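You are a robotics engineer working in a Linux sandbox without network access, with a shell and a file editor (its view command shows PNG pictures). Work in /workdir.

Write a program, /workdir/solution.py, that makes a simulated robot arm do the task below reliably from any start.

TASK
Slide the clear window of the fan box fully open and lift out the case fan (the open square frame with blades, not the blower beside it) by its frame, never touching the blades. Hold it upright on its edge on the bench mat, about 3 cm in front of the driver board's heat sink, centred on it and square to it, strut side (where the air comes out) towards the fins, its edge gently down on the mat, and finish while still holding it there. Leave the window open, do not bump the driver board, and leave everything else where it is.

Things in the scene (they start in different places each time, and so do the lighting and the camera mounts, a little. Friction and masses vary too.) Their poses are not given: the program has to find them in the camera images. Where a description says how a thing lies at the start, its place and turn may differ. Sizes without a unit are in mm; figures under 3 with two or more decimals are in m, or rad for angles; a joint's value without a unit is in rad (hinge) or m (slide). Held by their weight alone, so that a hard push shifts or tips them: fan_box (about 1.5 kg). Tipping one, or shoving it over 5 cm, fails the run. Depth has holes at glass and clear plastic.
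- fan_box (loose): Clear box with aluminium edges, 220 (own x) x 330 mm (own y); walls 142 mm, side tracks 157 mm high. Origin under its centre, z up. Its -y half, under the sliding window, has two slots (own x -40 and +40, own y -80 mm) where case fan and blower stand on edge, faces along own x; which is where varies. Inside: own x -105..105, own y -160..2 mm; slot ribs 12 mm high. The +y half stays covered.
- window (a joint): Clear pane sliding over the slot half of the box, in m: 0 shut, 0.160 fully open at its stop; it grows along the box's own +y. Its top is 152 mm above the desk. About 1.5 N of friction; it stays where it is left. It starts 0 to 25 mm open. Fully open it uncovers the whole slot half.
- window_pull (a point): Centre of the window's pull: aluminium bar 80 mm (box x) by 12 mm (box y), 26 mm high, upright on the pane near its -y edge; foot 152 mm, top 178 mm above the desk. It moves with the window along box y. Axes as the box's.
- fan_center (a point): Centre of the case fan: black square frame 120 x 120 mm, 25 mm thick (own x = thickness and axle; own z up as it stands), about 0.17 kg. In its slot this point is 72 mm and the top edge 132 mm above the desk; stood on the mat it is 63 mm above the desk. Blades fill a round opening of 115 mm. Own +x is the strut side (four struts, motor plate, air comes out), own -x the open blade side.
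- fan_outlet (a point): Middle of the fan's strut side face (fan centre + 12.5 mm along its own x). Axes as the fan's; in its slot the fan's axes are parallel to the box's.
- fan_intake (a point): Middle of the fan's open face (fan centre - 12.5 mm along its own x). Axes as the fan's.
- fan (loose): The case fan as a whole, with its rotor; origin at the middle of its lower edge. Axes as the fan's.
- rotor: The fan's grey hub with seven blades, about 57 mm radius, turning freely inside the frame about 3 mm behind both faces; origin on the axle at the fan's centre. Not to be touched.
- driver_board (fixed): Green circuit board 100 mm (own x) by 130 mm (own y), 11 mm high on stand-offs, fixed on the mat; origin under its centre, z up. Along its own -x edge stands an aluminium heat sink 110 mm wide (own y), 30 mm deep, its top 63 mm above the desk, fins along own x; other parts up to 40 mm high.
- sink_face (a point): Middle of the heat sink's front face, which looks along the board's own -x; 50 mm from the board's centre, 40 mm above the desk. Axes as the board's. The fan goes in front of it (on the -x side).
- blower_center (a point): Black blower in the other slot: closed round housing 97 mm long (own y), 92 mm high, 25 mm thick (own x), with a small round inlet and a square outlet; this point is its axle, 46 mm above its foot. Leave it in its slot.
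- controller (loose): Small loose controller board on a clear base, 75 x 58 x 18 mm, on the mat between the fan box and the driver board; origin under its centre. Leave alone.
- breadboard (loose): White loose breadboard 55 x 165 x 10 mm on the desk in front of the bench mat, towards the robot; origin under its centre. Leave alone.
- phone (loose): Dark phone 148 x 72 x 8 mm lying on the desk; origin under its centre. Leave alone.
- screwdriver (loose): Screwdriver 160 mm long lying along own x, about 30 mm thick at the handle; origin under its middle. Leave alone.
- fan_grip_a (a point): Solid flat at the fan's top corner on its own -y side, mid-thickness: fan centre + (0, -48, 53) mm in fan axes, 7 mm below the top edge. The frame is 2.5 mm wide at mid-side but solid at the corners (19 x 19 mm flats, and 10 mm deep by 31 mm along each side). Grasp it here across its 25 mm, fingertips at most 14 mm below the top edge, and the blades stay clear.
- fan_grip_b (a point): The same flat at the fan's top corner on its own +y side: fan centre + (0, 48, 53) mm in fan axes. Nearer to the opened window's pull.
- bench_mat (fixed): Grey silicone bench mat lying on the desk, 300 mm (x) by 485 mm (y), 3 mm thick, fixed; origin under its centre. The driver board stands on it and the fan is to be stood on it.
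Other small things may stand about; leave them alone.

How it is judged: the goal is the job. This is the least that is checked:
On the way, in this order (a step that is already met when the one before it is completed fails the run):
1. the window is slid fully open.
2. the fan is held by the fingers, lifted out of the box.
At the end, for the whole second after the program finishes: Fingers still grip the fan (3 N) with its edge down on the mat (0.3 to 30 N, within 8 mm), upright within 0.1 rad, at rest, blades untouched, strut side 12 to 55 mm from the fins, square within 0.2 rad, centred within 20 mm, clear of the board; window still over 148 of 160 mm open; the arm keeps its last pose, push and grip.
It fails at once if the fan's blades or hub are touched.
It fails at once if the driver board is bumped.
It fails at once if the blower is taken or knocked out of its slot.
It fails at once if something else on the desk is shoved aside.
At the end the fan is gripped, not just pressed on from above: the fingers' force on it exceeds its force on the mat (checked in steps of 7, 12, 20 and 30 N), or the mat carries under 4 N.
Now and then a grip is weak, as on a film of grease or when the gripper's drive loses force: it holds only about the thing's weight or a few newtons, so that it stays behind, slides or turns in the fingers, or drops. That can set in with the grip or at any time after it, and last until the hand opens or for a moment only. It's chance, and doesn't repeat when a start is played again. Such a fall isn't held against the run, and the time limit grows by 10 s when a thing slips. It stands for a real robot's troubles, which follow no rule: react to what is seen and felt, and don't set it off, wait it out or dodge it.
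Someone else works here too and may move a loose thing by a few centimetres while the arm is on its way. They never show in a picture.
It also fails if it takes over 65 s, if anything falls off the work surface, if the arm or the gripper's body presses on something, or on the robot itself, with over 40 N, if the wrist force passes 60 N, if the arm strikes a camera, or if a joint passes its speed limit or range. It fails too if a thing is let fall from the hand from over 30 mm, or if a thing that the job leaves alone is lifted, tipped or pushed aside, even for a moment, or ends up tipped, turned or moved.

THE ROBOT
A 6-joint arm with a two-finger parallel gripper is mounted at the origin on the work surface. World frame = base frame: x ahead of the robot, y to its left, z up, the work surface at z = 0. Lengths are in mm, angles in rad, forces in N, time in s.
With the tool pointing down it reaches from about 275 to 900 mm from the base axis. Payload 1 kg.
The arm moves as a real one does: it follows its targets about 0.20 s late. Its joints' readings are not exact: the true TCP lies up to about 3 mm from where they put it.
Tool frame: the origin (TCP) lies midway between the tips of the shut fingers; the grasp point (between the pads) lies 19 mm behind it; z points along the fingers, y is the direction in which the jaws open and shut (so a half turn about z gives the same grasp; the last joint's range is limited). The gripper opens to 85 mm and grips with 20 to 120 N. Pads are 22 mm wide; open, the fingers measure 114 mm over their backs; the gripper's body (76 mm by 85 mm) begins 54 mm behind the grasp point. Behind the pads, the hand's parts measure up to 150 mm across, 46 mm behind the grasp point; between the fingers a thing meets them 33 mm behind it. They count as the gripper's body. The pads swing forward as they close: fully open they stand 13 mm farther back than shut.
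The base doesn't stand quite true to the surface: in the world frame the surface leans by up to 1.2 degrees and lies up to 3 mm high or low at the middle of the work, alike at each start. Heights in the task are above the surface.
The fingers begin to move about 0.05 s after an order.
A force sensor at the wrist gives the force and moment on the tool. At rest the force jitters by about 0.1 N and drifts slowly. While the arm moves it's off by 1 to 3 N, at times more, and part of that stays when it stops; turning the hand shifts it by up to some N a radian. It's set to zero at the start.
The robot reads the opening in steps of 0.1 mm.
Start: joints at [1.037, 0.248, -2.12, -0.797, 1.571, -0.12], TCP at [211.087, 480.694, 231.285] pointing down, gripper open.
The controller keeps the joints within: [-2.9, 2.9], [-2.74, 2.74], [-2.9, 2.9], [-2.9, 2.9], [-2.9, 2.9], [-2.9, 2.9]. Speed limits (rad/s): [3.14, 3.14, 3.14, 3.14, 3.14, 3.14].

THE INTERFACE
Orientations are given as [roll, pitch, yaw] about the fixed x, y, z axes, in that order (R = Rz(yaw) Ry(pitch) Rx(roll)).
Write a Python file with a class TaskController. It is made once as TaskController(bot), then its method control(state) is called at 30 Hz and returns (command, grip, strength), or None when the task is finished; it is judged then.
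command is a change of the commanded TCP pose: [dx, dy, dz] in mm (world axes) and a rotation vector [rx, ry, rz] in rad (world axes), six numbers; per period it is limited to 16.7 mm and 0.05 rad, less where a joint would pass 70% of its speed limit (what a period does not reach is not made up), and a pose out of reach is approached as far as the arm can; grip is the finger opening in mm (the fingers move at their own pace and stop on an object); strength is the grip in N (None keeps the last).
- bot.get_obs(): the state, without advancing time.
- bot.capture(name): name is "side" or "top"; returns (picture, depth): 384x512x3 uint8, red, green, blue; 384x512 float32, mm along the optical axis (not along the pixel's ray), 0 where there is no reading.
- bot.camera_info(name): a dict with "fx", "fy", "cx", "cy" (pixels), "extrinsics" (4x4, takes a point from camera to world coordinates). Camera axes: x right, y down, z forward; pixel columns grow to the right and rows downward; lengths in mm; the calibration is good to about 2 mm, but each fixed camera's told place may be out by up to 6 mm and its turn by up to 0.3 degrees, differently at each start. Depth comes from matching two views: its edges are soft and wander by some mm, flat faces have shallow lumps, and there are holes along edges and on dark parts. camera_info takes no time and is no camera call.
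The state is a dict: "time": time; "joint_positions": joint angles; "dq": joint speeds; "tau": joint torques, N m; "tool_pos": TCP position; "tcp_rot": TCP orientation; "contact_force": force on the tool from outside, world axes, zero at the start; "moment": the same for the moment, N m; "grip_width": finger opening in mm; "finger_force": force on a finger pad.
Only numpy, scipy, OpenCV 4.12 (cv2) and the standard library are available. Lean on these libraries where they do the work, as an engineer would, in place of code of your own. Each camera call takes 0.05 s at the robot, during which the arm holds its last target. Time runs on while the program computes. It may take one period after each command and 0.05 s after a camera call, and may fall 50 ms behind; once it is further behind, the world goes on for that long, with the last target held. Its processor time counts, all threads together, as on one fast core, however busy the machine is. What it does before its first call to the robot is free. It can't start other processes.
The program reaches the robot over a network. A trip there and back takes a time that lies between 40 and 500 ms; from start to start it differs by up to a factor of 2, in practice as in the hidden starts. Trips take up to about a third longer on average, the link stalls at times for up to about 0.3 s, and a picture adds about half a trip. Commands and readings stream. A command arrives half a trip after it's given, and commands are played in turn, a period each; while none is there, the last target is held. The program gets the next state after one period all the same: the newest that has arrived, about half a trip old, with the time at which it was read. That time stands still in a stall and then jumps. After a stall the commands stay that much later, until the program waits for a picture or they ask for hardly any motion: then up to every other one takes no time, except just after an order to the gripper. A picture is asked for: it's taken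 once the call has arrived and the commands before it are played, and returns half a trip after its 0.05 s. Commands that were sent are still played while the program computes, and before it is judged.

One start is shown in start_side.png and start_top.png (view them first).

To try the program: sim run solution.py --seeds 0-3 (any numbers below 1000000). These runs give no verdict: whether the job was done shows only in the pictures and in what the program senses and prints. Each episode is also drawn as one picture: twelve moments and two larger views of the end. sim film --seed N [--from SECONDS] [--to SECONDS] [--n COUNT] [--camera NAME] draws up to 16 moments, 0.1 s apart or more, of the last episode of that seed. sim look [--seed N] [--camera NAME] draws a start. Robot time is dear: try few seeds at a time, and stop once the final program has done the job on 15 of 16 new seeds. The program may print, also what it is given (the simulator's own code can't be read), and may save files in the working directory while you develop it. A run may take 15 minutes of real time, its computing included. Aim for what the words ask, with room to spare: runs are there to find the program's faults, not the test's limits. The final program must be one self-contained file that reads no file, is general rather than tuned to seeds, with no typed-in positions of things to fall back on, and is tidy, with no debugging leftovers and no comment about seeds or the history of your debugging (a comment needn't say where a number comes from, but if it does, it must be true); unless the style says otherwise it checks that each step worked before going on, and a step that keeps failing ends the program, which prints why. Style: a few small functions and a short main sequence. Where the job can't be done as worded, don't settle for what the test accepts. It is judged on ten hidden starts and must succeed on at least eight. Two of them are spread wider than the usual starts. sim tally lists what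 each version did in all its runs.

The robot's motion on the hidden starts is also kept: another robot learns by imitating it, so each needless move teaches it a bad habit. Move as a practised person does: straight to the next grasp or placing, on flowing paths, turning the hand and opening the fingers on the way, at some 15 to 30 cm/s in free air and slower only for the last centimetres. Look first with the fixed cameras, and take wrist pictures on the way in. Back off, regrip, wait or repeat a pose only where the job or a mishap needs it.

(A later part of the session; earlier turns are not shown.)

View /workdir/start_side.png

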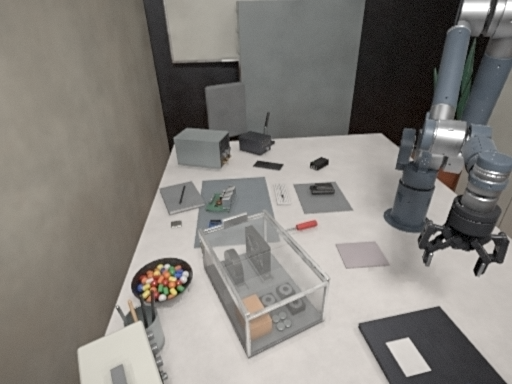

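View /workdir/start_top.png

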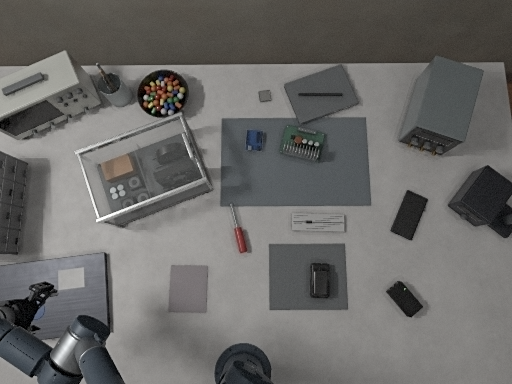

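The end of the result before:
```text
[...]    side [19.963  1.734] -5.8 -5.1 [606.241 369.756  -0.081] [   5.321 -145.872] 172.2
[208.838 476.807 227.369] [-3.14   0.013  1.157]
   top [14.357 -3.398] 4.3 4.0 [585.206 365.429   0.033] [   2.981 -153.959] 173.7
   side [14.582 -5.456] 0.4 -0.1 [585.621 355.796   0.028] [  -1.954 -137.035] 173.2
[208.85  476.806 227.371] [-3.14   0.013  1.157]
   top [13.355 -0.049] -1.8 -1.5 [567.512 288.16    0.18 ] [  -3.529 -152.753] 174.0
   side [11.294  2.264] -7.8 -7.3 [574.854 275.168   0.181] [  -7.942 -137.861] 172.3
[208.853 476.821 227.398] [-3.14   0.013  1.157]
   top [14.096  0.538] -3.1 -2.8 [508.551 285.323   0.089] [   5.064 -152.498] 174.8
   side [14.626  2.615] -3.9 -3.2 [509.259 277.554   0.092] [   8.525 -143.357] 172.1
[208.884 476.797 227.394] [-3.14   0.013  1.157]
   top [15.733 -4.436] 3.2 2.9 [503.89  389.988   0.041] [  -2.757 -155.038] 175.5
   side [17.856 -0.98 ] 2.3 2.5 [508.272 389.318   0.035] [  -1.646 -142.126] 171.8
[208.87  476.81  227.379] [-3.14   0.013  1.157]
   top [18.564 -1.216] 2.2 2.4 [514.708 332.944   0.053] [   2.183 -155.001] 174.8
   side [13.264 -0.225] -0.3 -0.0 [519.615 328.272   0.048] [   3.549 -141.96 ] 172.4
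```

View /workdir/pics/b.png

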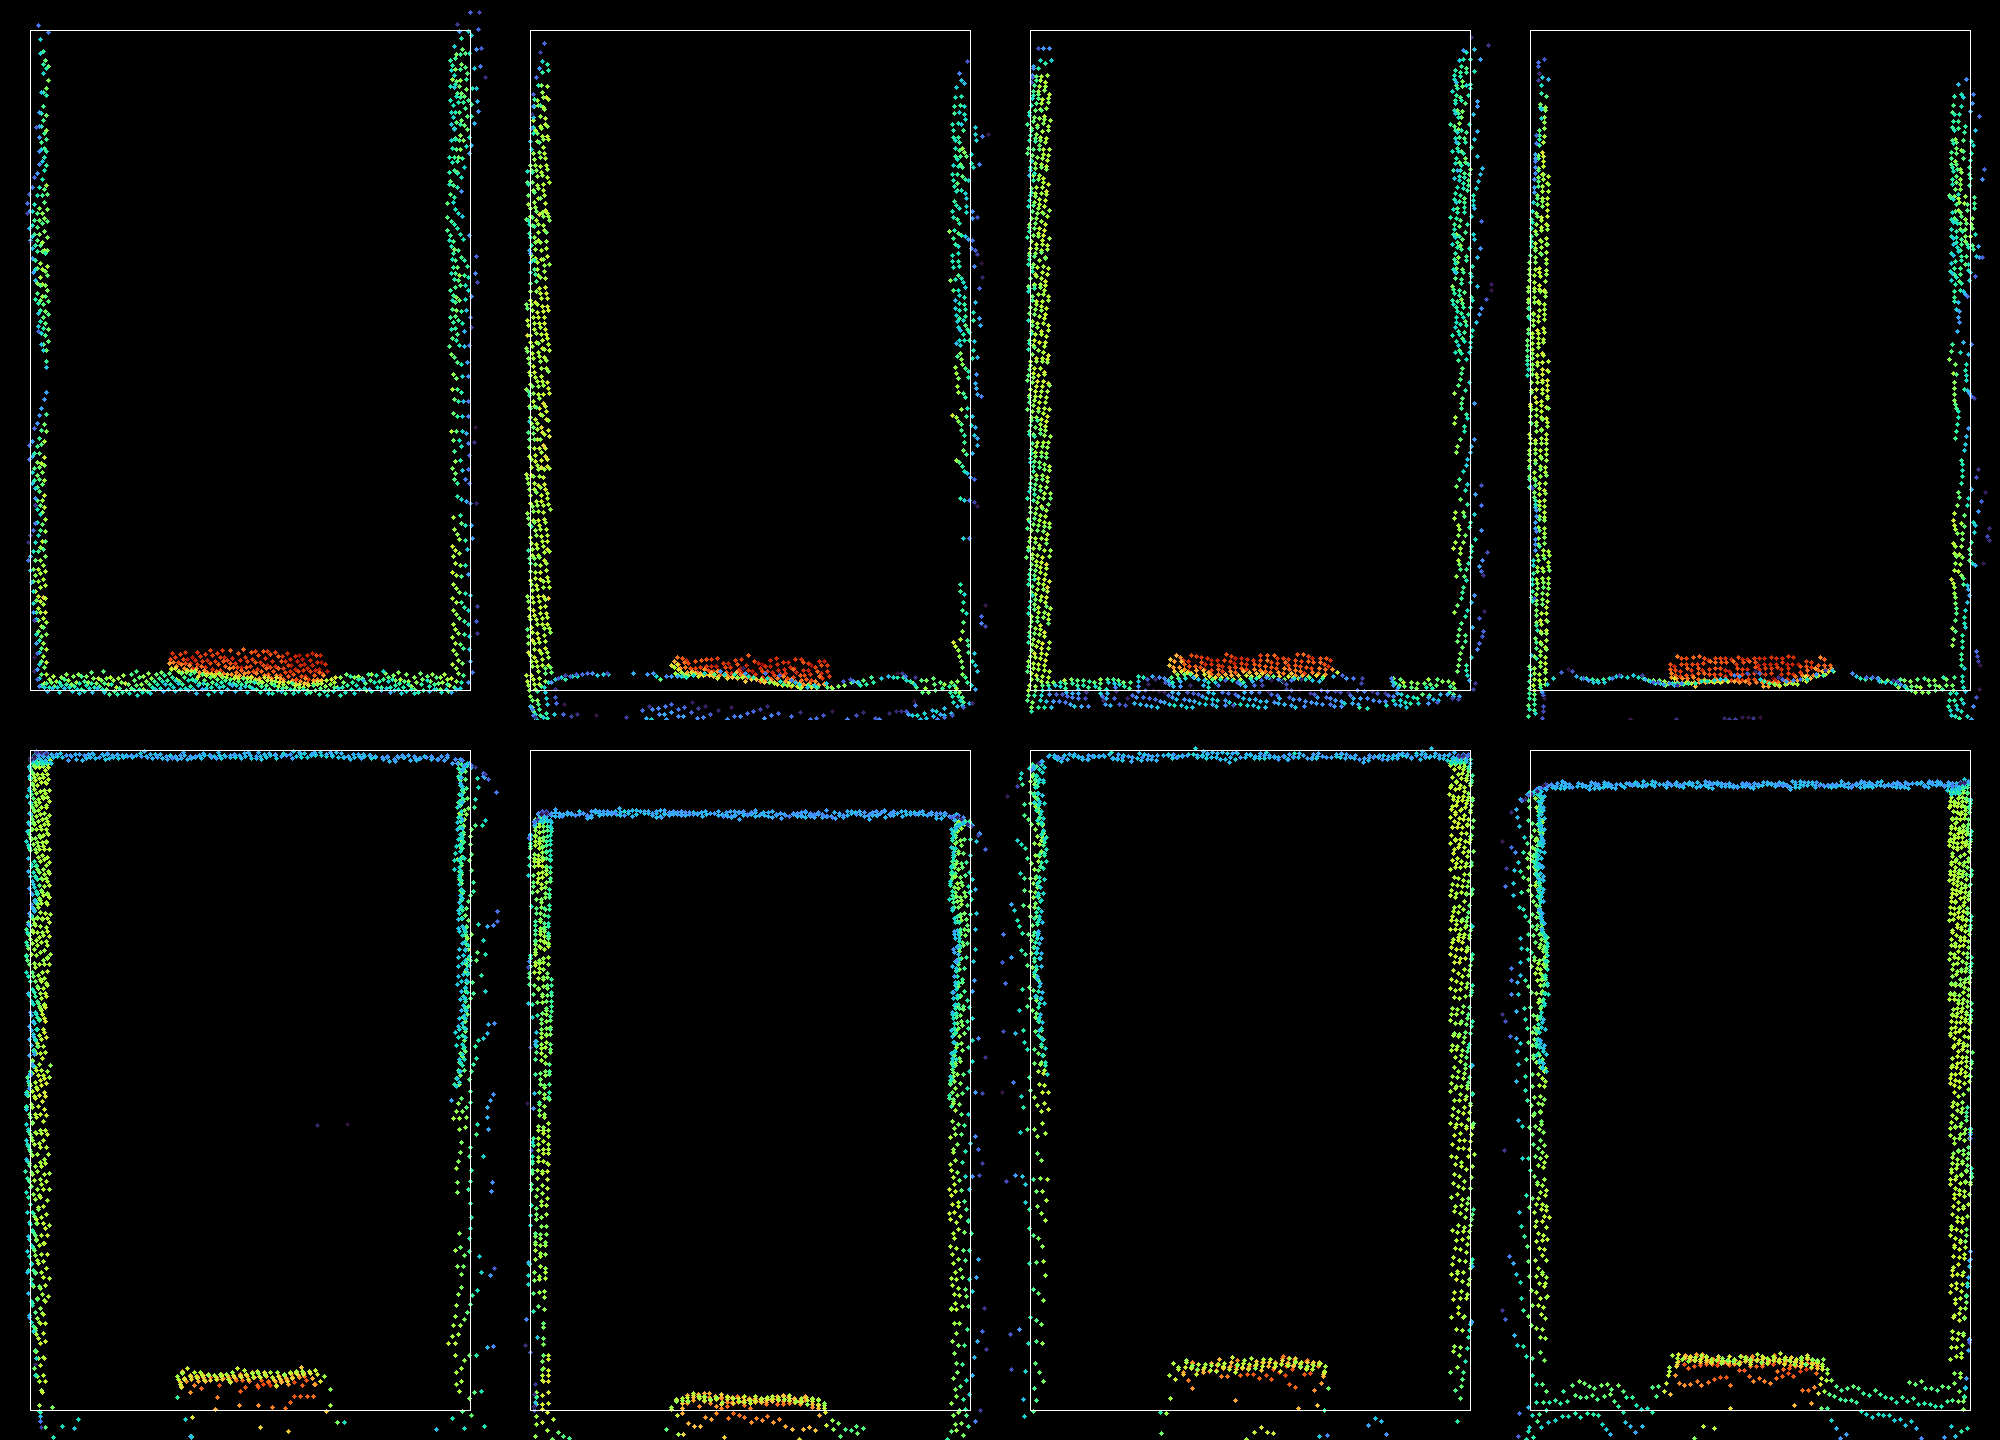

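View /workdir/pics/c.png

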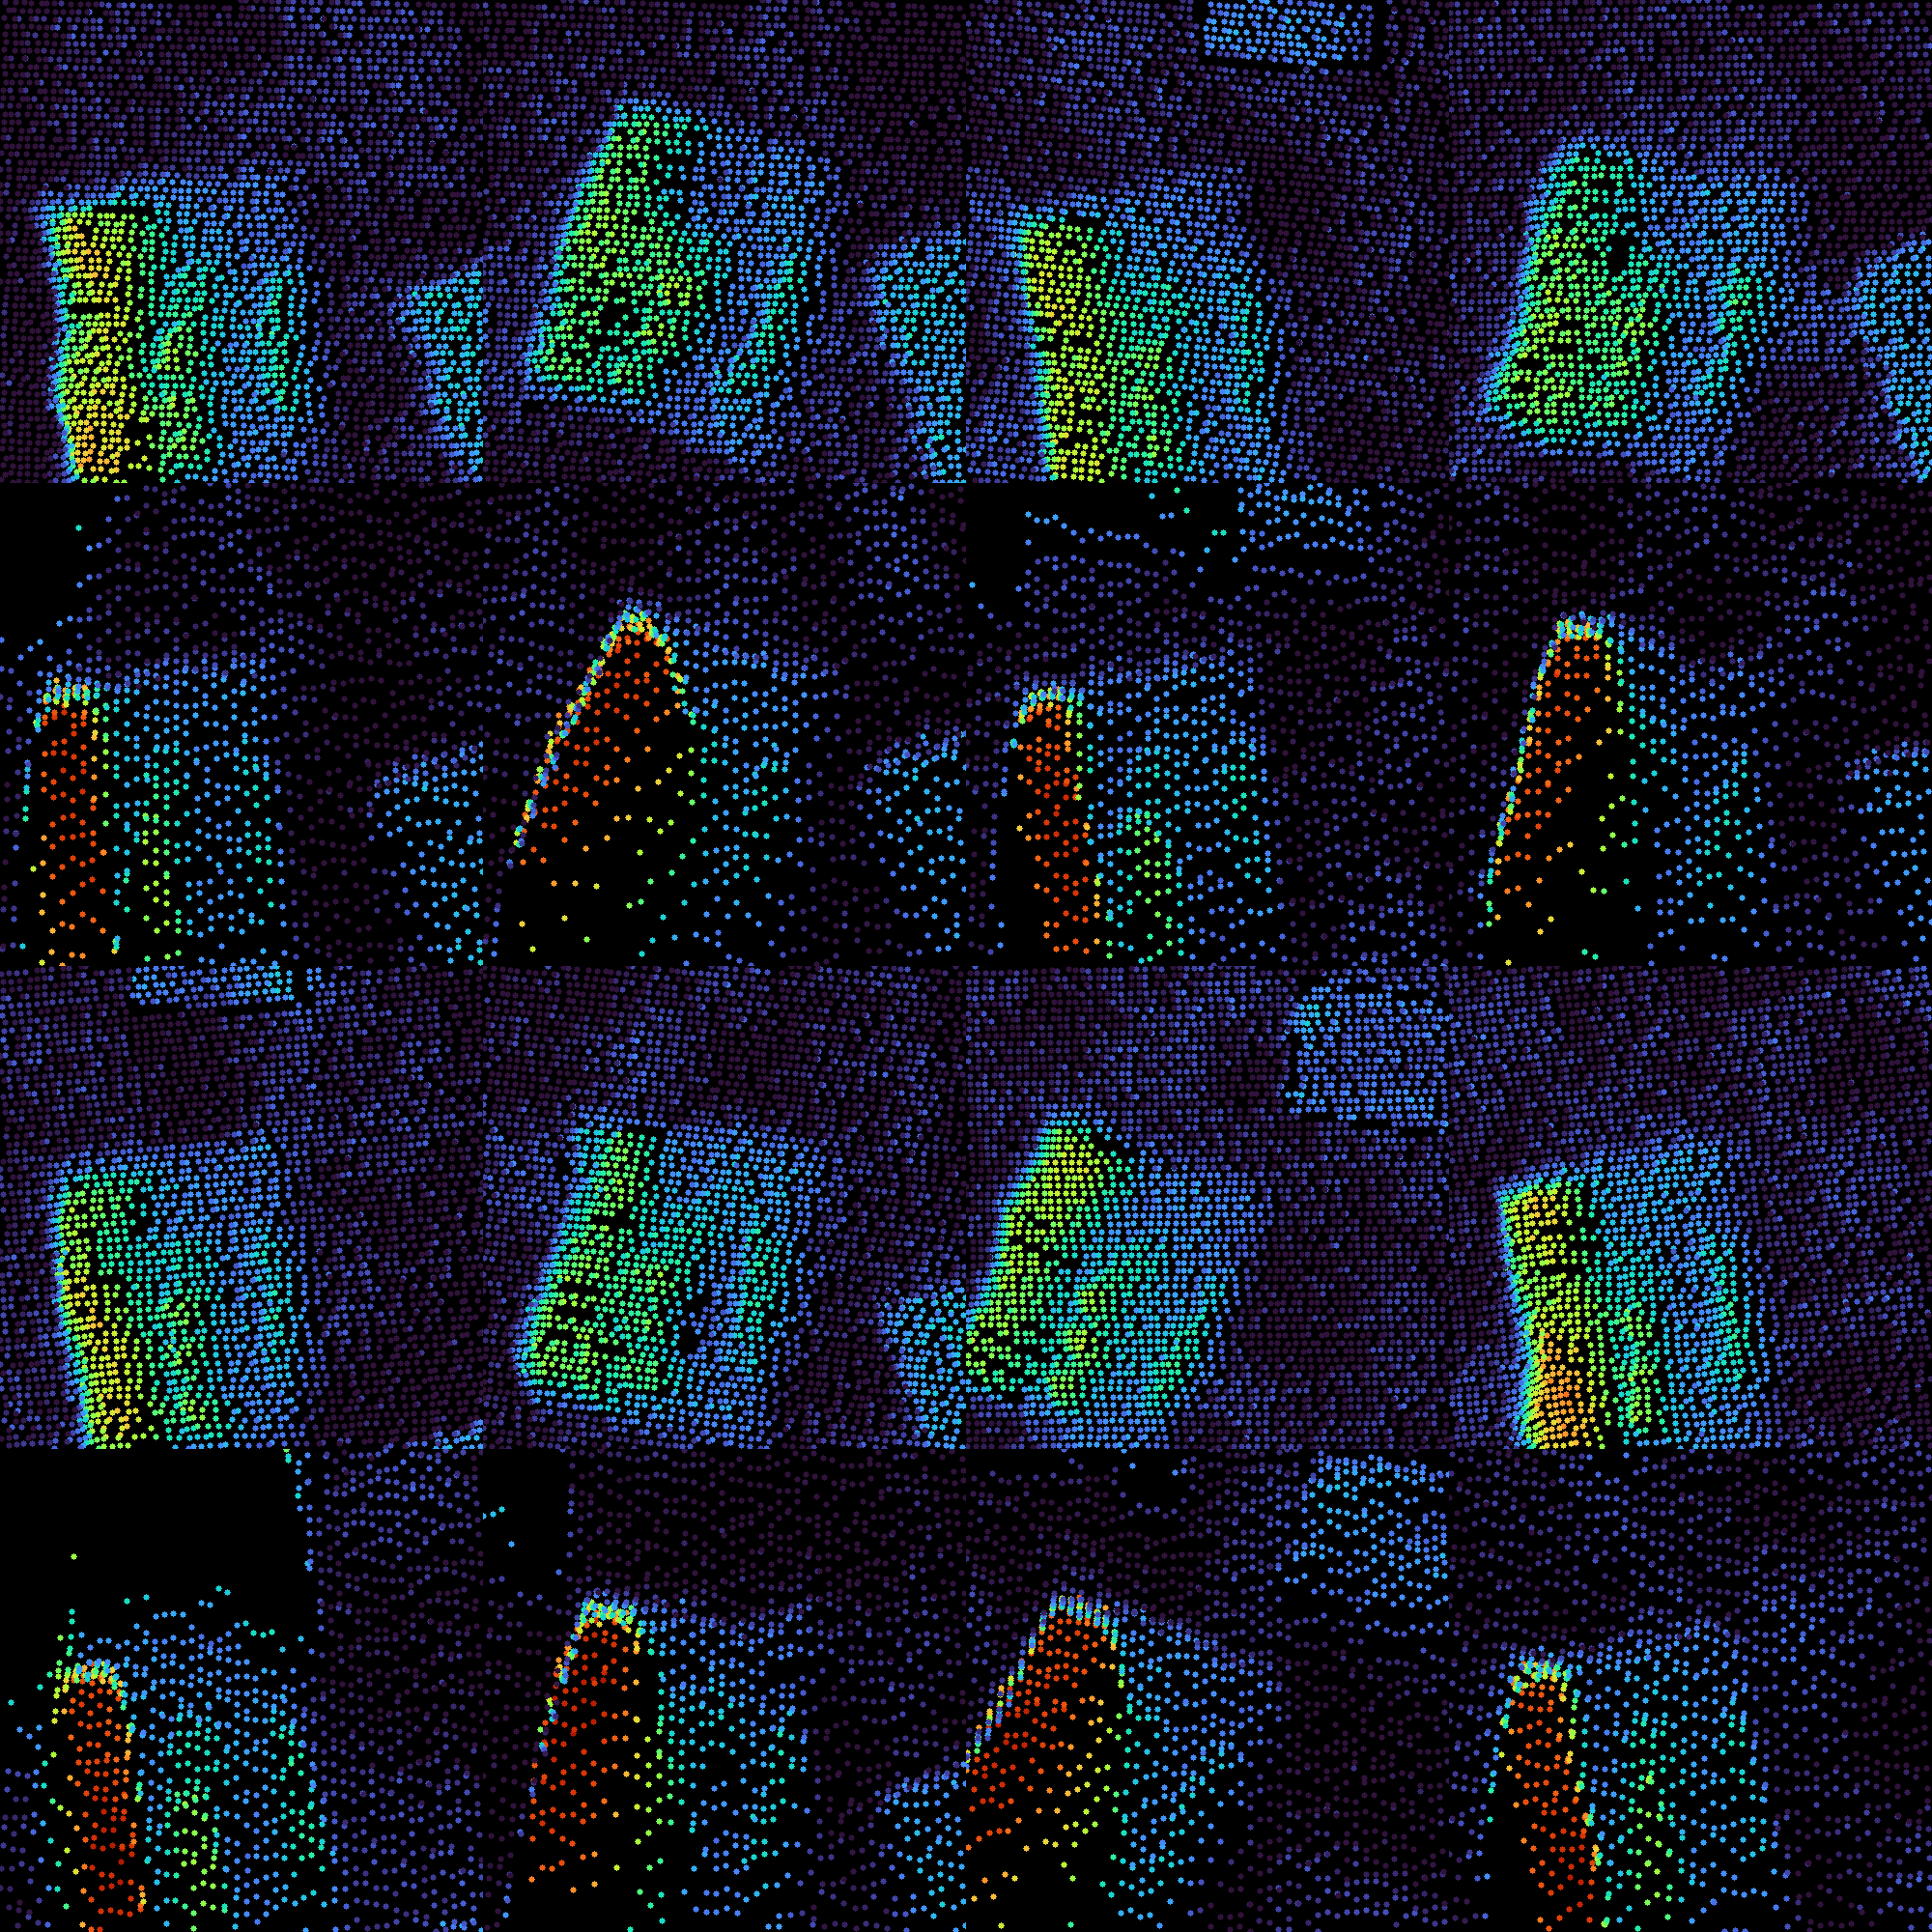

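```bash
cd /workdir; cat > vis.py <<'E'
import cv2
import numpy as np
from scipy import ndimage
from scipy.optimize import least_squares
from scipy.spatial.transform import Rotation


class Failure(Exception):
    """A step could not be done; the text says why."""


def frame(x=0.0, y=0.0, z=0.0, yaw=0.0, roll=0.0):
    T = np.eye(4)
    T[:3, :3] = Rotation.from_euler("xz", [roll, yaw]).as_matrix()
    T[:3, 3] = x, y, z
    return T


def to_world(T, points):
    return np.asarray(points) @ T[:3, :3].T + T[:3, 3]


def to_local(T, points):
    return (np.asarray(points) - T[:3, 3]) @ T[:3, :3]


def inside(points, low, high):
    return points[((points > low) & (points < high)).all(-1)]


def largest_blob(mask):
    count, labels, stats, _ = cv2.connectedComponentsWithStats(mask.astype(np.uint8))
    return labels == (1 + np.argmax(stats[1:, cv2.CC_STAT_AREA]) if count > 1 else -1)


class Camera:
    def __init__(self, bot, name):
        info = bot.camera_info(name)
        self.bot, self.name = bot, name
        self.K = np.array([[info["fx"], 0, info["cx"]], [0, info["fy"], info["cy"]], [0, 0, 1]])
        self.pose = np.array(info["extrinsics"], float)
        v, u = np.indices((384, 512))
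        self.rays = (np.dstack([u, v, np.ones_like(u)]) @ np.linalg.inv(self.K).T).astype(np.float32)

    def look(self):
        self.rgb, self.depth = self.bot.capture(self.name)

    def cloud(self, T):
        depth = np.where(self.depth > 0, self.depth, np.float32("nan"))
        return cv2.transform(self.rays * depth[..., None], (np.linalg.inv(T) @ self.pose)[:3])

    def sample(self, image, T, points):
        uvw = to_local(self.pose, to_world(T, points)) @ self.K.T
        return cv2.remap(image, (uvw[..., :2] / uvw[..., 2:]).astype(np.float32), None, cv2.INTER_LINEAR)


def grid(xs, ys, z):
    x, y = np.meshgrid(xs, ys)
    return np.dstack([x, y, np.full(x.shape, z)])


def find_desk(cam):
    p = inside(cam.cloud(np.eye(4))[::4, ::4], [100, -600, -35], [900, 600, 35])
    A, flat = np.c_[p[:, :2], np.ones(len(p))], np.ones(len(p), bool)
    for tolerance in (10, 6, 4, 3, 3):
        plane = np.linalg.lstsq(A[flat], p[flat, 2], rcond=None)[0]
        flat = abs(A @ plane - p[:, 2]) < tolerance
    desk = frame(z=plane[2])
    desk[:3, :3] = Rotation.from_rotvec([plane[1], -plane[0], 0]).as_matrix()
    return desk


def rectangle(points):
    (x, y), (w, h), angle = cv2.minAreaRect(points[:, :2].astype(np.float32))
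    return frame(x, y, yaw=np.radians((angle + (0 if w > h else 90)) % 180 - 90))
E
cat > v4.py <<'E'
from vis import *
import pickle
np.set_printoptions(precision=3,suppress=True,linewidth=150)
class Bot:
    def __init__(s,d): s.d=d
    def camera_info(s,n): return s.d[n+'_i']
    def capture(s,n): return s.d[n]
R=[]
for i in range(8):
    c=Camera(Bot(pickle.load(open(f'data/s{i}.pkl','rb'))),'top');c.look();desk=find_desk(c);P=c.cloud(desk)
    r,g,b=cv2.split(c.rgb.astype('f4'));G=(g-np.maximum(r,b)*0-(r+b)/2)/(g+10)
    m=(G>.15)&(abs(P[...,2]-14)<18);m&=largest_blob(cv2.dilate(m.astype('u1'),np.ones((7,7))))
    B=desk@rectangle(P[m]);gr=grid(np.arange(-100,100,.5),np.arange(-100,100,.5),14)
    a=c.sample(c.rgb,B,gr)[...,::-1];g=cv2.cvtColor(np.clip(c.sample(G,B,gr)*500+30,0,255).astype('u1'),cv2.COLOR_GRAY2BGR)
    cv2.rectangle(g,(100,70),(300,330),(0,0,255));R.append(np.vstack([a,g]));print(m.sum(),((G>.15)&(abs(P[...,2]-14)<18)).sum())
cv2.imwrite('pics/c.png',np.vstack([np.hstack(R[:4]),np.hstack(R[4:])]))
E
python3 v4.py
```

View /workdir/pics/c.png

```text
218 227
262 274
254 274
241 256
238 254
322 324
35 45
141 154
```

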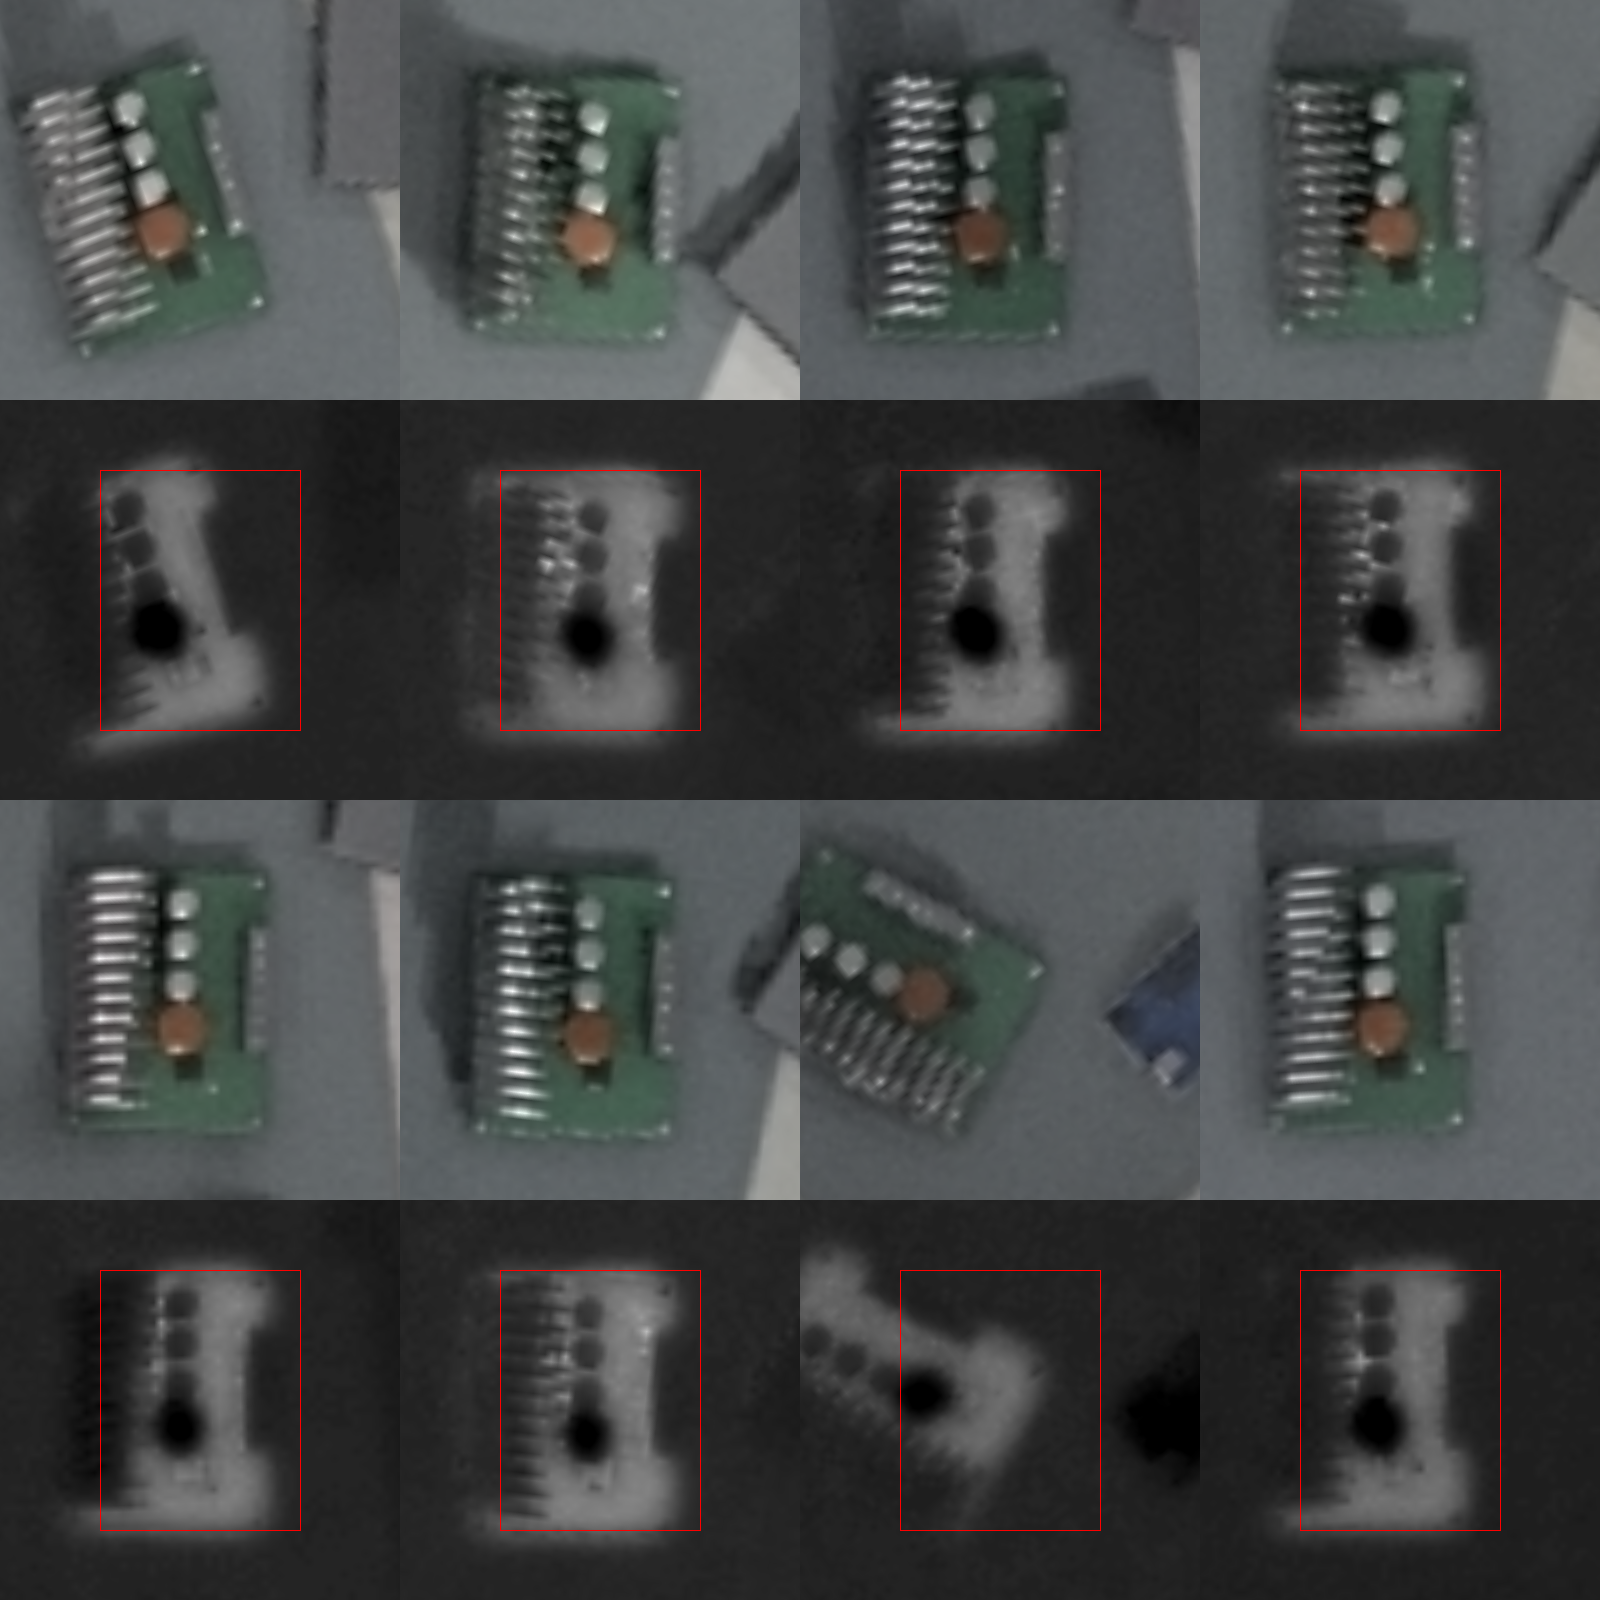

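```bash
cd /workdir; python3 - <<'E'
s=open('vis.py').read()
s=s[:s.index('def rectangle')].replace('import least_squares','import least_squares, minimize')+'''def mode(values, width):
    """Middle of the densest cluster of values."""
    v = np.sort(values)
    ends = np.searchsorted(v, v + width)
    first = np.argmax(ends - np.arange(len(v)))
    return v[first:ends[first]].mean()


def find_tracks(cam, desk):
    cloud = cam.cloud(desk)
    hole = largest_blob(cv2.erode(np.uint8(cam.depth == 0), np.ones((9, 9))))
    near = cv2.dilate(np.uint8(hole), np.ones((21, 21))) > 0
    rim = cloud[near & (abs(cloud[..., 2] - 152) < 12)]
    if len(rim) < 100:
        raise Failure("the fan box is not to be seen")
    middle = np.r_[np.percentile(rim[:, :2], [5, 95], axis=0).mean(0), 0]
    p = inside(cloud[abs(cloud[..., 2] - 155) < 7] - middle, [-230, -250, 0], [230, 230, 200])
    yaws = np.arange(-1.0, 1.0, 0.02)
    counts = np.array([np.histogram(p[:, :2] @ [np.cos(a), np.sin(a)], 200, (-200, 200))[0] for a in yaws])
    counts = ndimage.gaussian_filter1d(counts.astype(float), 1.5)
    score = counts[:, :-105] * counts[:, 105:]
    i, j = np.unravel_index(score.argmax(), score.shape)
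    x, yaw = least_squares(lambda q: abs(p[:, :2] @ [np.cos(q[1]), np.sin(q[1])] - q[0]) - 105,
                           [2 * j - 94, yaws[i]], loss="arctan", f_scale=6, x_scale=[1, 0.01]).x
    return desk @ frame(*middle, yaw) @ frame(x)


def find_box(cam, desk):
    tracks = find_tracks(cam, desk)
    end = inside(cam.cloud(tracks), [-90, 40, 133], [90, 260, 147])
    if len(end) < 15:
        raise Failure("the end of the fan box is not to be seen")
    return tracks @ frame(y=mode(end[:, 1], 7) - 163)


def find_pull(cam, box):
    p = inside(cam.cloud(box), [-35, -230, 162], [35, 60, 182])
    if len(p) < 15:
        raise Failure("the window's pull is not to be seen")
    return mode(p[:, 1], 6) - 6 if cam.name == "side" else mode(p[p[:, 2] > 168, 1], 16)


def find_board(cam, desk):
    r, g, b = cv2.split(cam.rgb.astype(np.float32))
    green = np.maximum((g - (r + b) / 2) / (g + 10), 0)
    cloud = cam.cloud(desk)
    p = cloud[largest_blob((cv2.blur(green, (3, 3)) > 0.08) & (abs(cloud[..., 2] - 16) < 18))]
    if len(p) < 100:
        raise Failure("the driver board is not to be seen")
    points = grid(np.arange(-70, 71, 2), np.arange(-84, 85, 2), 14)
    x, y = points[..., 0], abs(points[..., 1])
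    bare = (abs(x) < 51) & (y < 65) & ~((x < -4) & (y < 57)) & ~((x > 38) & (y < 33))
    template = ndimage.gaussian_filter(bare.astype(np.float32), 2)

    def pose(q):
        return desk @ frame(q[0], q[1], yaw=q[2] / 100) @ frame(-18)

    def misfit(q):
        return -cv2.matchTemplate(cam.sample(green, pose(q), points), template, cv2.TM_CCOEFF_NORMED)[0, 0]

    q = min((np.r_[p[:, :2].mean(0), a] for a in range(-150, 151, 15)), key=misfit)
    fit = minimize(misfit, q, method="Nelder-Mead", options={"initial_simplex": q + 6 * np.eye(4, 3), "xatol": 0.2})
    if fit.fun > -0.6:
        raise Failure("the green patch seen does not look like the driver board")
    print(fit.fun,fit.nfev)
    return pose(fit.x)


def guess_slot(cam, box):
    grey = cam.rgb.mean(2, dtype=np.float32)
    def brightness(x):
        return cam.sample(grey, box, grid(x + np.arange(-7, 8, 2), np.arange(-134, -110, 3), 132)).mean()
    print([brightness(x) for x in (-40,40)])
    return min((-40, 40), key=brightness)
'''
open('vis.py','w').write(s)
E
cat > v4.py <<'E'
from vis import *
import pickle,time
np.set_printoptions(precision=3,suppress=True,linewidth=150)
class Bot:
    def __init__(s,d): s.d=d;s.k=''
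    def camera_info(s,n): return s.d[n+'_i']
    def capture(s,n): return s.d[n+s.k]
R=[]
def xy(T): return np.r_[T[:2,3],np.arctan2(T[1,0],T[0,0])]
for i in range(8):
  b=Bot(pickle.load(open(f'data/s{i}.pkl','rb')))
  for b.k in ('','2'):
    t=time.process_time()
    c=Camera(b,'top');c.look();desk=find_desk(c);s=Camera(b,'side');s.look();ds=find_desk(s)
    B=find_board(c,desk);box=find_box(s,ds);py=find_pull(s,box);tr=find_tracks(c,desk);pt=tr@frame(y=find_pull(c,tr))
    sk=inside(s.cloud(B),[-80,-70,52],[0,70,75])
    print(i,xy(B),xy(box),round(py,1),xy(np.linalg.inv(box@frame(y=py))@pt),guess_slot(s,box),sk.mean(0),round(time.process_time()-t,2))
  gr=grid(np.arange(-100,100,.5),np.arange(-100,100,.5),14)
  a=c.sample(c.rgb,B,gr)[...,::-1].copy();cv2.rectangle(a,(100,70),(300,330),(0,0,255));R.append(a)
cv2.imwrite('pics/c.png',np.vstack([np.hstack(R[:4]),np.hstack(R[4:])]))
E
python3 v4.py
```

View /workdir/pics/c.png

```text
-0.7824845314025879 64
[np.float32(165.56352), np.float32(118.03374)]
0 [ 692.665 -204.367    0.092] [611.627 297.437  -0.485] -154.3 [ 6.656  5.862 -0.01 ] 40 [-44.796  16.448  54.096] 0.12
-0.7820323705673218 85
[np.float32(165.47084), np.float32(118.63864)]
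0 [ 691.875 -204.472    0.079] [611.228 297.715  -0.484] -153.7 [ 7.924  5.117 -0.005] 40 [-43.365  20.353  54.67 ] 0.13
-0.741510272026062 41
[np.float32(73.172386), np.float32(138.96008)]
1 [ 693.189 -182.186   -0.406] [602.618 367.032  -0.186] -136.2 [-6.796  6.536 -0.004] -40 [-32.957   3.793  62.424] 0.1
-0.7467405796051025 52
[np.float32(73.60545), np.float32(139.2109)]
1 [ 692.809 -182.583   -0.397] [602.328 366.921  -0.19 ] -136.1 [-5.311  5.121  0.002] -40 [-32.527   3.127  61.135] 0.11
-0.7948818206787109 53
[np.float32(118.94964), np.float32(198.40747)]
2 [ 691.472 -108.609    0.116] [609.047 368.112  -0.084] -148.7 [-0.916 -1.092  0.001] -40 [-34.346   7.22   54.404] 0.11
-0.7878827452659607 58
[np.float32(119.42295), np.float32(198.7764)]
2 [ 691.089 -108.706    0.112] [608.82  368.221  -0.081] -148.5 [-1.484 -0.924 -0.003] -40 [-34.646  -9.332  54.209] 0.11
-0.7727125883102417 58
[np.float32(126.112595), np.float32(178.43701)]
3 [ 688.736 -202.781   -0.284] [587.619 353.59    0.032] -140.7 [ 0.434 -1.717  0.003] -40 [-37.215   9.689  53.951] 0.11
-0.7734391689300537 62
[np.float32(126.40347), np.float32(177.59328)]
3 [ 688.663 -202.809   -0.29 ] [587.565 353.309   0.032] -141.2 [ 0.151 -1.414  0.002] -40 [-38.73   14.252  55.39 ] 0.11
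-0.7883474230766296 71
[np.float32(146.59398), np.float32(115.95936)]
4 [ 682.436 -124.185    0.128] [576.785 274.02    0.186] -142.3 [-5.593  4.45  -0.006] 40 [-31.76   -5.557  54.977] 0.12
-0.7856731414794922 67
[np.float32(146.37904), np.float32(115.685715)]
4 [ 682.409 -124.166    0.125] [576.679 273.99    0.184] -140.9 [-5.408  1.797 -0.006] 40 [-31.857   7.676  56.688] 0.11
-0.7804857492446899 58
[np.float32(112.87371), np.float32(155.58481)]
5 [ 686.512 -176.193   -0.208] [511.5   276.543   0.096] -147.3 [-1.917  3.71  -0.011] -40 [-37.85    8.44   59.227] 0.11
-0.7801674008369446 64
[np.float32(113.01767), np.float32(155.6919)]
5 [ 686.027 -176.017   -0.21 ] [511.334 276.761   0.096] -147.6 [-1.409  2.869 -0.008] -40 [-35.43    7.075  58.305] 0.11
-0.7810559272766113 67
[np.float32(76.45855), np.float32(125.782776)]
6 [ 597.326 -101.183   -0.427] [511.196 373.695   0.037] -131.4 [-4.639 -8.65   0.001] -40 [-39.573  16.195  57.908] 0.11
-0.7799732089042664 63
[np.float32(76.08844), np.float32(126.31395)]
6 [ 597.832 -101.587   -0.426] [511.377 373.493   0.037] -131.1 [-4.954 -7.531 -0.001] -40 [-40.925  18.865  58.339] 0.11
-0.789624810218811 66
[np.float32(186.42738), np.float32(120.43555)]
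7 [ 644.09  -186.494    0.15 ] [521.396 327.003   0.052] -146.0 [-3.786 -2.904  0.001] 40 [-31.675  -0.008  56.064] 0.11
-0.7909636497497559 68
[np.float32(186.56892), np.float32(120.282425)]
7 [ 644.162 -186.512    0.154] [521.563 327.221   0.053] -145.8 [-4.402 -3.19  -0.003] 40 [-29.163   6.646  56.593] 0.11
```

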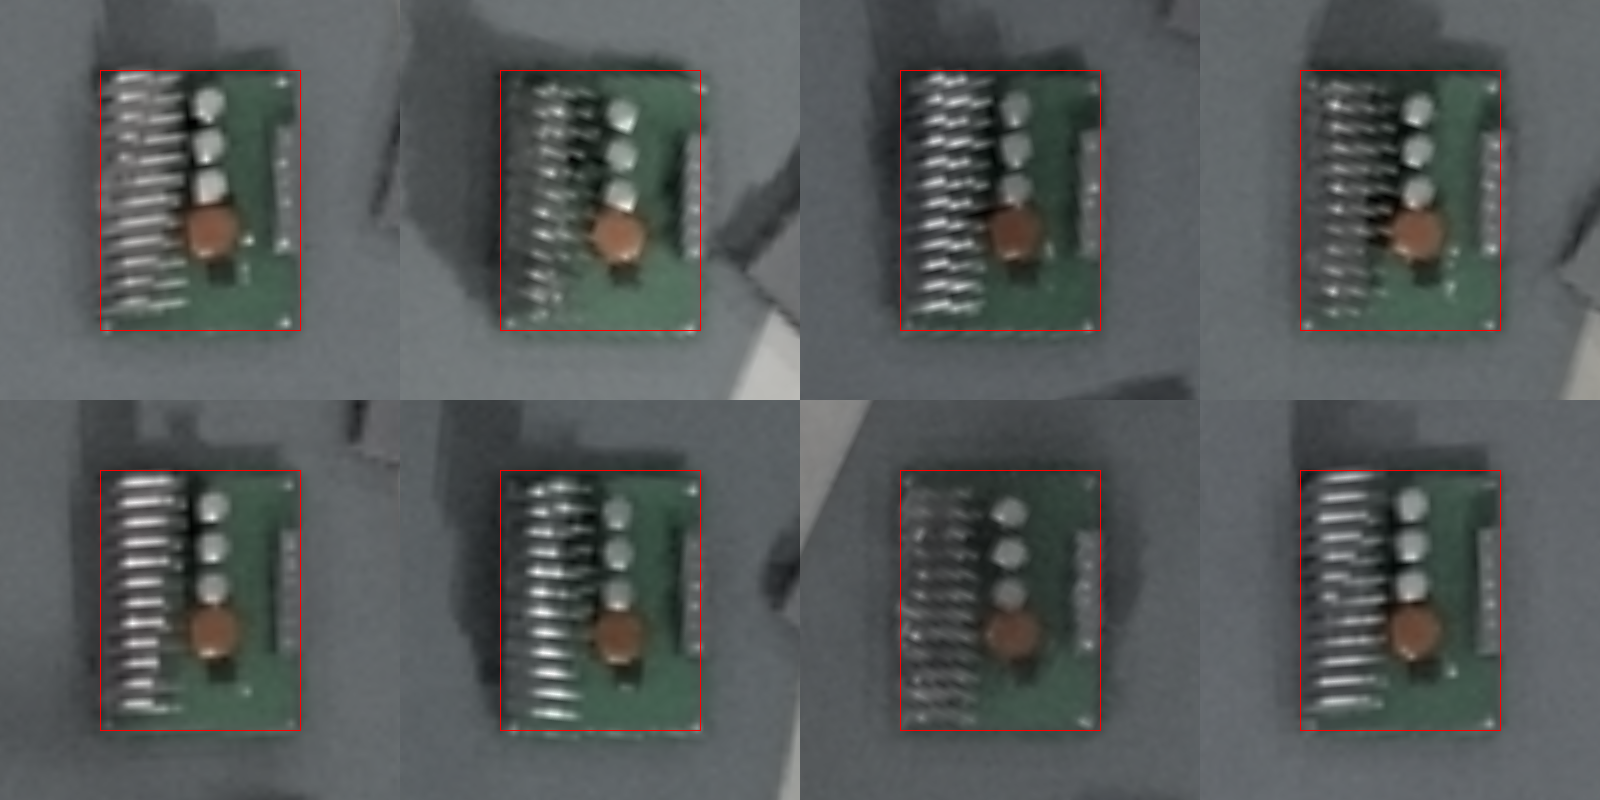

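```bash
cd /workdir; python3 - <<'E'
s=open('vis.py').read()
s=s.replace("    print(fit.fun,fit.nfev)\n","").replace("    print([brightness(x) for x in (-40,40)])\n","")
s=s.replace('''    x, y = points[..., 0], abs(points[..., 1])
    bare = (abs(x) < 51) & (y < 65) & ~((x < -4) & (y < 57)) & ~((x > 38) & (y < 33))
''','''    x, y = points[..., 0], points[..., 1]
    parts = (x < -10) & (abs(y) < 57) | (x < 16) & (abs(y + 8) < 42) | (x > 38) & (abs(y) < 33)
    bare = (abs(x) < 51) & (abs(y) < 65) & ~parts
''')
open('vis.py','w').write(s)
E
cat > mot1.py <<'E'

from scipy.interpolate import BSpline
from scipy.spatial.transform import Slerp
DT=1/30
def hand(T,x,y,z): return T@frame(x,y,z,np.pi/2,np.pi)
class Arm:
    def __init__(self,state):
        self.state=state; self.target=self.pose; self.grip=50.; self.strength=60.
    @property
    def pose(self):
        T=frame(*self.state['tool_pos']);T[:3,:3]=Rotation.from_euler('xyz',self.state['tcp_rot']).as_matrix();return T
    def step(self,T):
        c=np.r_[T[:3,3]-self.target[:3,3],Rotation.from_matrix(T[:3,:3]@self.target[:3,:3].T).as_rotvec()];self.target=T
        return c,self.grip,self.strength
    def wait(self,t):
        for _ in range(round(t/DT)): yield self.step(self.target)
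    def move(self,*poses,speed=250,acc=700):
        pts=np.array([T[:3,3] for T in (self.target,*poses)]);k=min(2,len(poses))
        path=BSpline(np.r_[[0]*k,np.linspace(0,1,len(pts)-k+1),[1]*k],pts,k)(np.linspace(0,1,200))
        s=np.r_[0,np.cumsum(np.linalg.norm(np.diff(path,axis=0),axis=1))]
        turn=Slerp([0,1],Rotation.from_matrix([self.target[:3,:3],poses[-1][:3,:3]]))
        v=min(speed,np.sqrt(acc*s[-1])+1e-6)
        prof=np.convolve(np.ones(int(s[-1]/v/DT)+1),np.hanning(int(1.3*v/acc/DT)+3)[1:-1]);u=np.cumsum(prof);u/=u[-1]
        for a,R in zip(u,turn(u).as_matrix()):
            T=frame(*[np.interp(a*s[-1],s,c) for c in path.T]);T[:3,:3]=R
            yield self.step(T)
    def feel(self,d,dist,force,speed=15):
        yield from self.wait(.4)
        f0=self.state['contact_force']
        for _ in range(int(dist/speed/DT)):
            if (f0-self.state['contact_force'])@d>force: return True
            yield self.step(frame(*(d*speed*DT))@self.target)
        return False
def job(bot,arm):
    top,side=Camera(bot,'top'),Camera(bot,'side');top.look();side.look()
    dt,ds=find_desk(top),find_desk(side)
    box=find_box(side,ds);pull=find_pull(side,box);tr=find_tracks(top,dt);pt=tr@frame(y=find_pull(top,tr))
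    half=(pt-box@frame(y=pull))[:3,3]/2
    side.pose=frame(*half)@side.pose;top.pose=frame(*-half)@top.pose;box=frame(*half)@box;ds=frame(*half)@ds;dt=frame(*-half)@dt
    board=find_board(top,dt);slot=guess_slot(side,box)
    yield from arm.move(hand(box,0,pull-32,205))
    yield from arm.wait(.3)
    side.look();top.look();b=find_box(side,ds);print('moved',(b-box)[:3,3]);box=b;pull=find_pull(side,box);print(pull)
    yield from arm.move(hand(box,0,pull-32,160))
    yield from arm.move(hand(box,0,5-17-14,160),speed=150)
    print((yield from arm.feel(box[:3,1],35,4)),to_local(box,arm.state['tool_pos']))
    yield from arm.move(hand(box,slot,-129,165))
    yield from arm.wait(.3)
    side.look();top.look();b=find_box(side,ds);print('moved',(b-box)[:3,3]);box=b;print(find_pull(side,box))
    yield from arm.move(hand(box,slot,-129,121),speed=100)
    yield from arm.wait(.5);print('err',(arm.pose-arm.target)[:3,3])
    arm.grip=0
    yield from arm.wait(1)
    yield from arm.move(hand(box,slot,-129,310),speed=200)
    yield from arm.wait(.5)
    side.look();top.look()
    yield from arm.move(hand(board,-92.5,-49,310),hand(board,-92.5,-49,130))
    print((yield from arm.feel(-board[:3,2],35,2,8)),to_local(board,arm.state['tool_pos']))
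    yield from arm.wait(1)
    side.look();top.look()
class TaskController:
    def __init__(self,bot):
        self.arm=Arm(bot.get_obs());self.steps=job(bot,self.arm)
    def control(self,state):
        self.arm.state=state
        return next(self.steps,None)
E
cat > wrap.txt <<'E'

import pickle as _p, time as _t
np.set_printoptions(precision=2,suppress=True,linewidth=150)
_TC=TaskController
class _Bot:
    def __init__(s,b,L): s.b=b;s.L=L
    def get_obs(s): return s.b.get_obs()
    def camera_info(s,n): s.L[n+'_i']=s.b.camera_info(n);return s.L[n+'_i']
    def capture(s,n):
        r=s.b.capture(n);s.L['pics'].append((n,s.b.get_obs(),r));return r
class TaskController:
    def __init__(s,bot):
        s.L={'pics':[],'st':[]};s.c=_TC(_Bot(bot,s.L));s.f='data/r_%d.pkl'%abs(bot.camera_info('top')['extrinsics'][0][3]*1000);print(s.f)
        s.o=open(s.f,'wb');s.n=0
    def control(s,st):
        r=s.c.control(st)
        _p.dump(('st',(st,r,s.c.arm.target.copy())),s.o)
        for x in s.L['pics'][s.n:]: _p.dump(('pics',x+(s.L[x[0]+'_i'],)),s.o)
        s.n=len(s.L['pics']);s.o.flush()
        return r
E
cat vis.py mot1.py wrap.txt > dev.py; sim run dev.py --seeds 0-1
```

```text
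seed 0: ran (21.34 s, 0.1 s of it while the program computed)
  peaks (forces smoothed over 0.04 s; joint_speed as a share of its limit): {'wrist_N': 10.49, 'joint_speed': 0.21}
  printed:
    data/r_296160.pkl
    moved [-0.27 -0.11 -0.  ]
    -153.37642
    True [ -0.05  -9.65 163.63]
    moved [2.13 3.3  0.02]
    6.1067915
    err [2.41 3.86 4.55]
    True [-89.74 -45.54 116.53]
seed 1: ran (22.12 s, 0.11 s of it while the program computed)
  peaks (forces smoothed over 0.04 s; joint_speed as a share of its limit): {'wrist_N': 8.98, 'joint_speed': 0.2}
  printed:
    data/r_278380.pkl
    moved [ 0.14 -0.1   0.  ]
    -136.35356
    False [  1.56   8.93 163.97]
    moved [ 3.52 23.46  0.  ]
    8.069306
    err [2.33 3.73 4.44]
    True [-91.43 -44.53 118.44]
seed 0 drawn, picture: /workdir/pics/film_10_0.png
seed 1 drawn, picture: /workdir/pics/film_10_1.png
2 run
```

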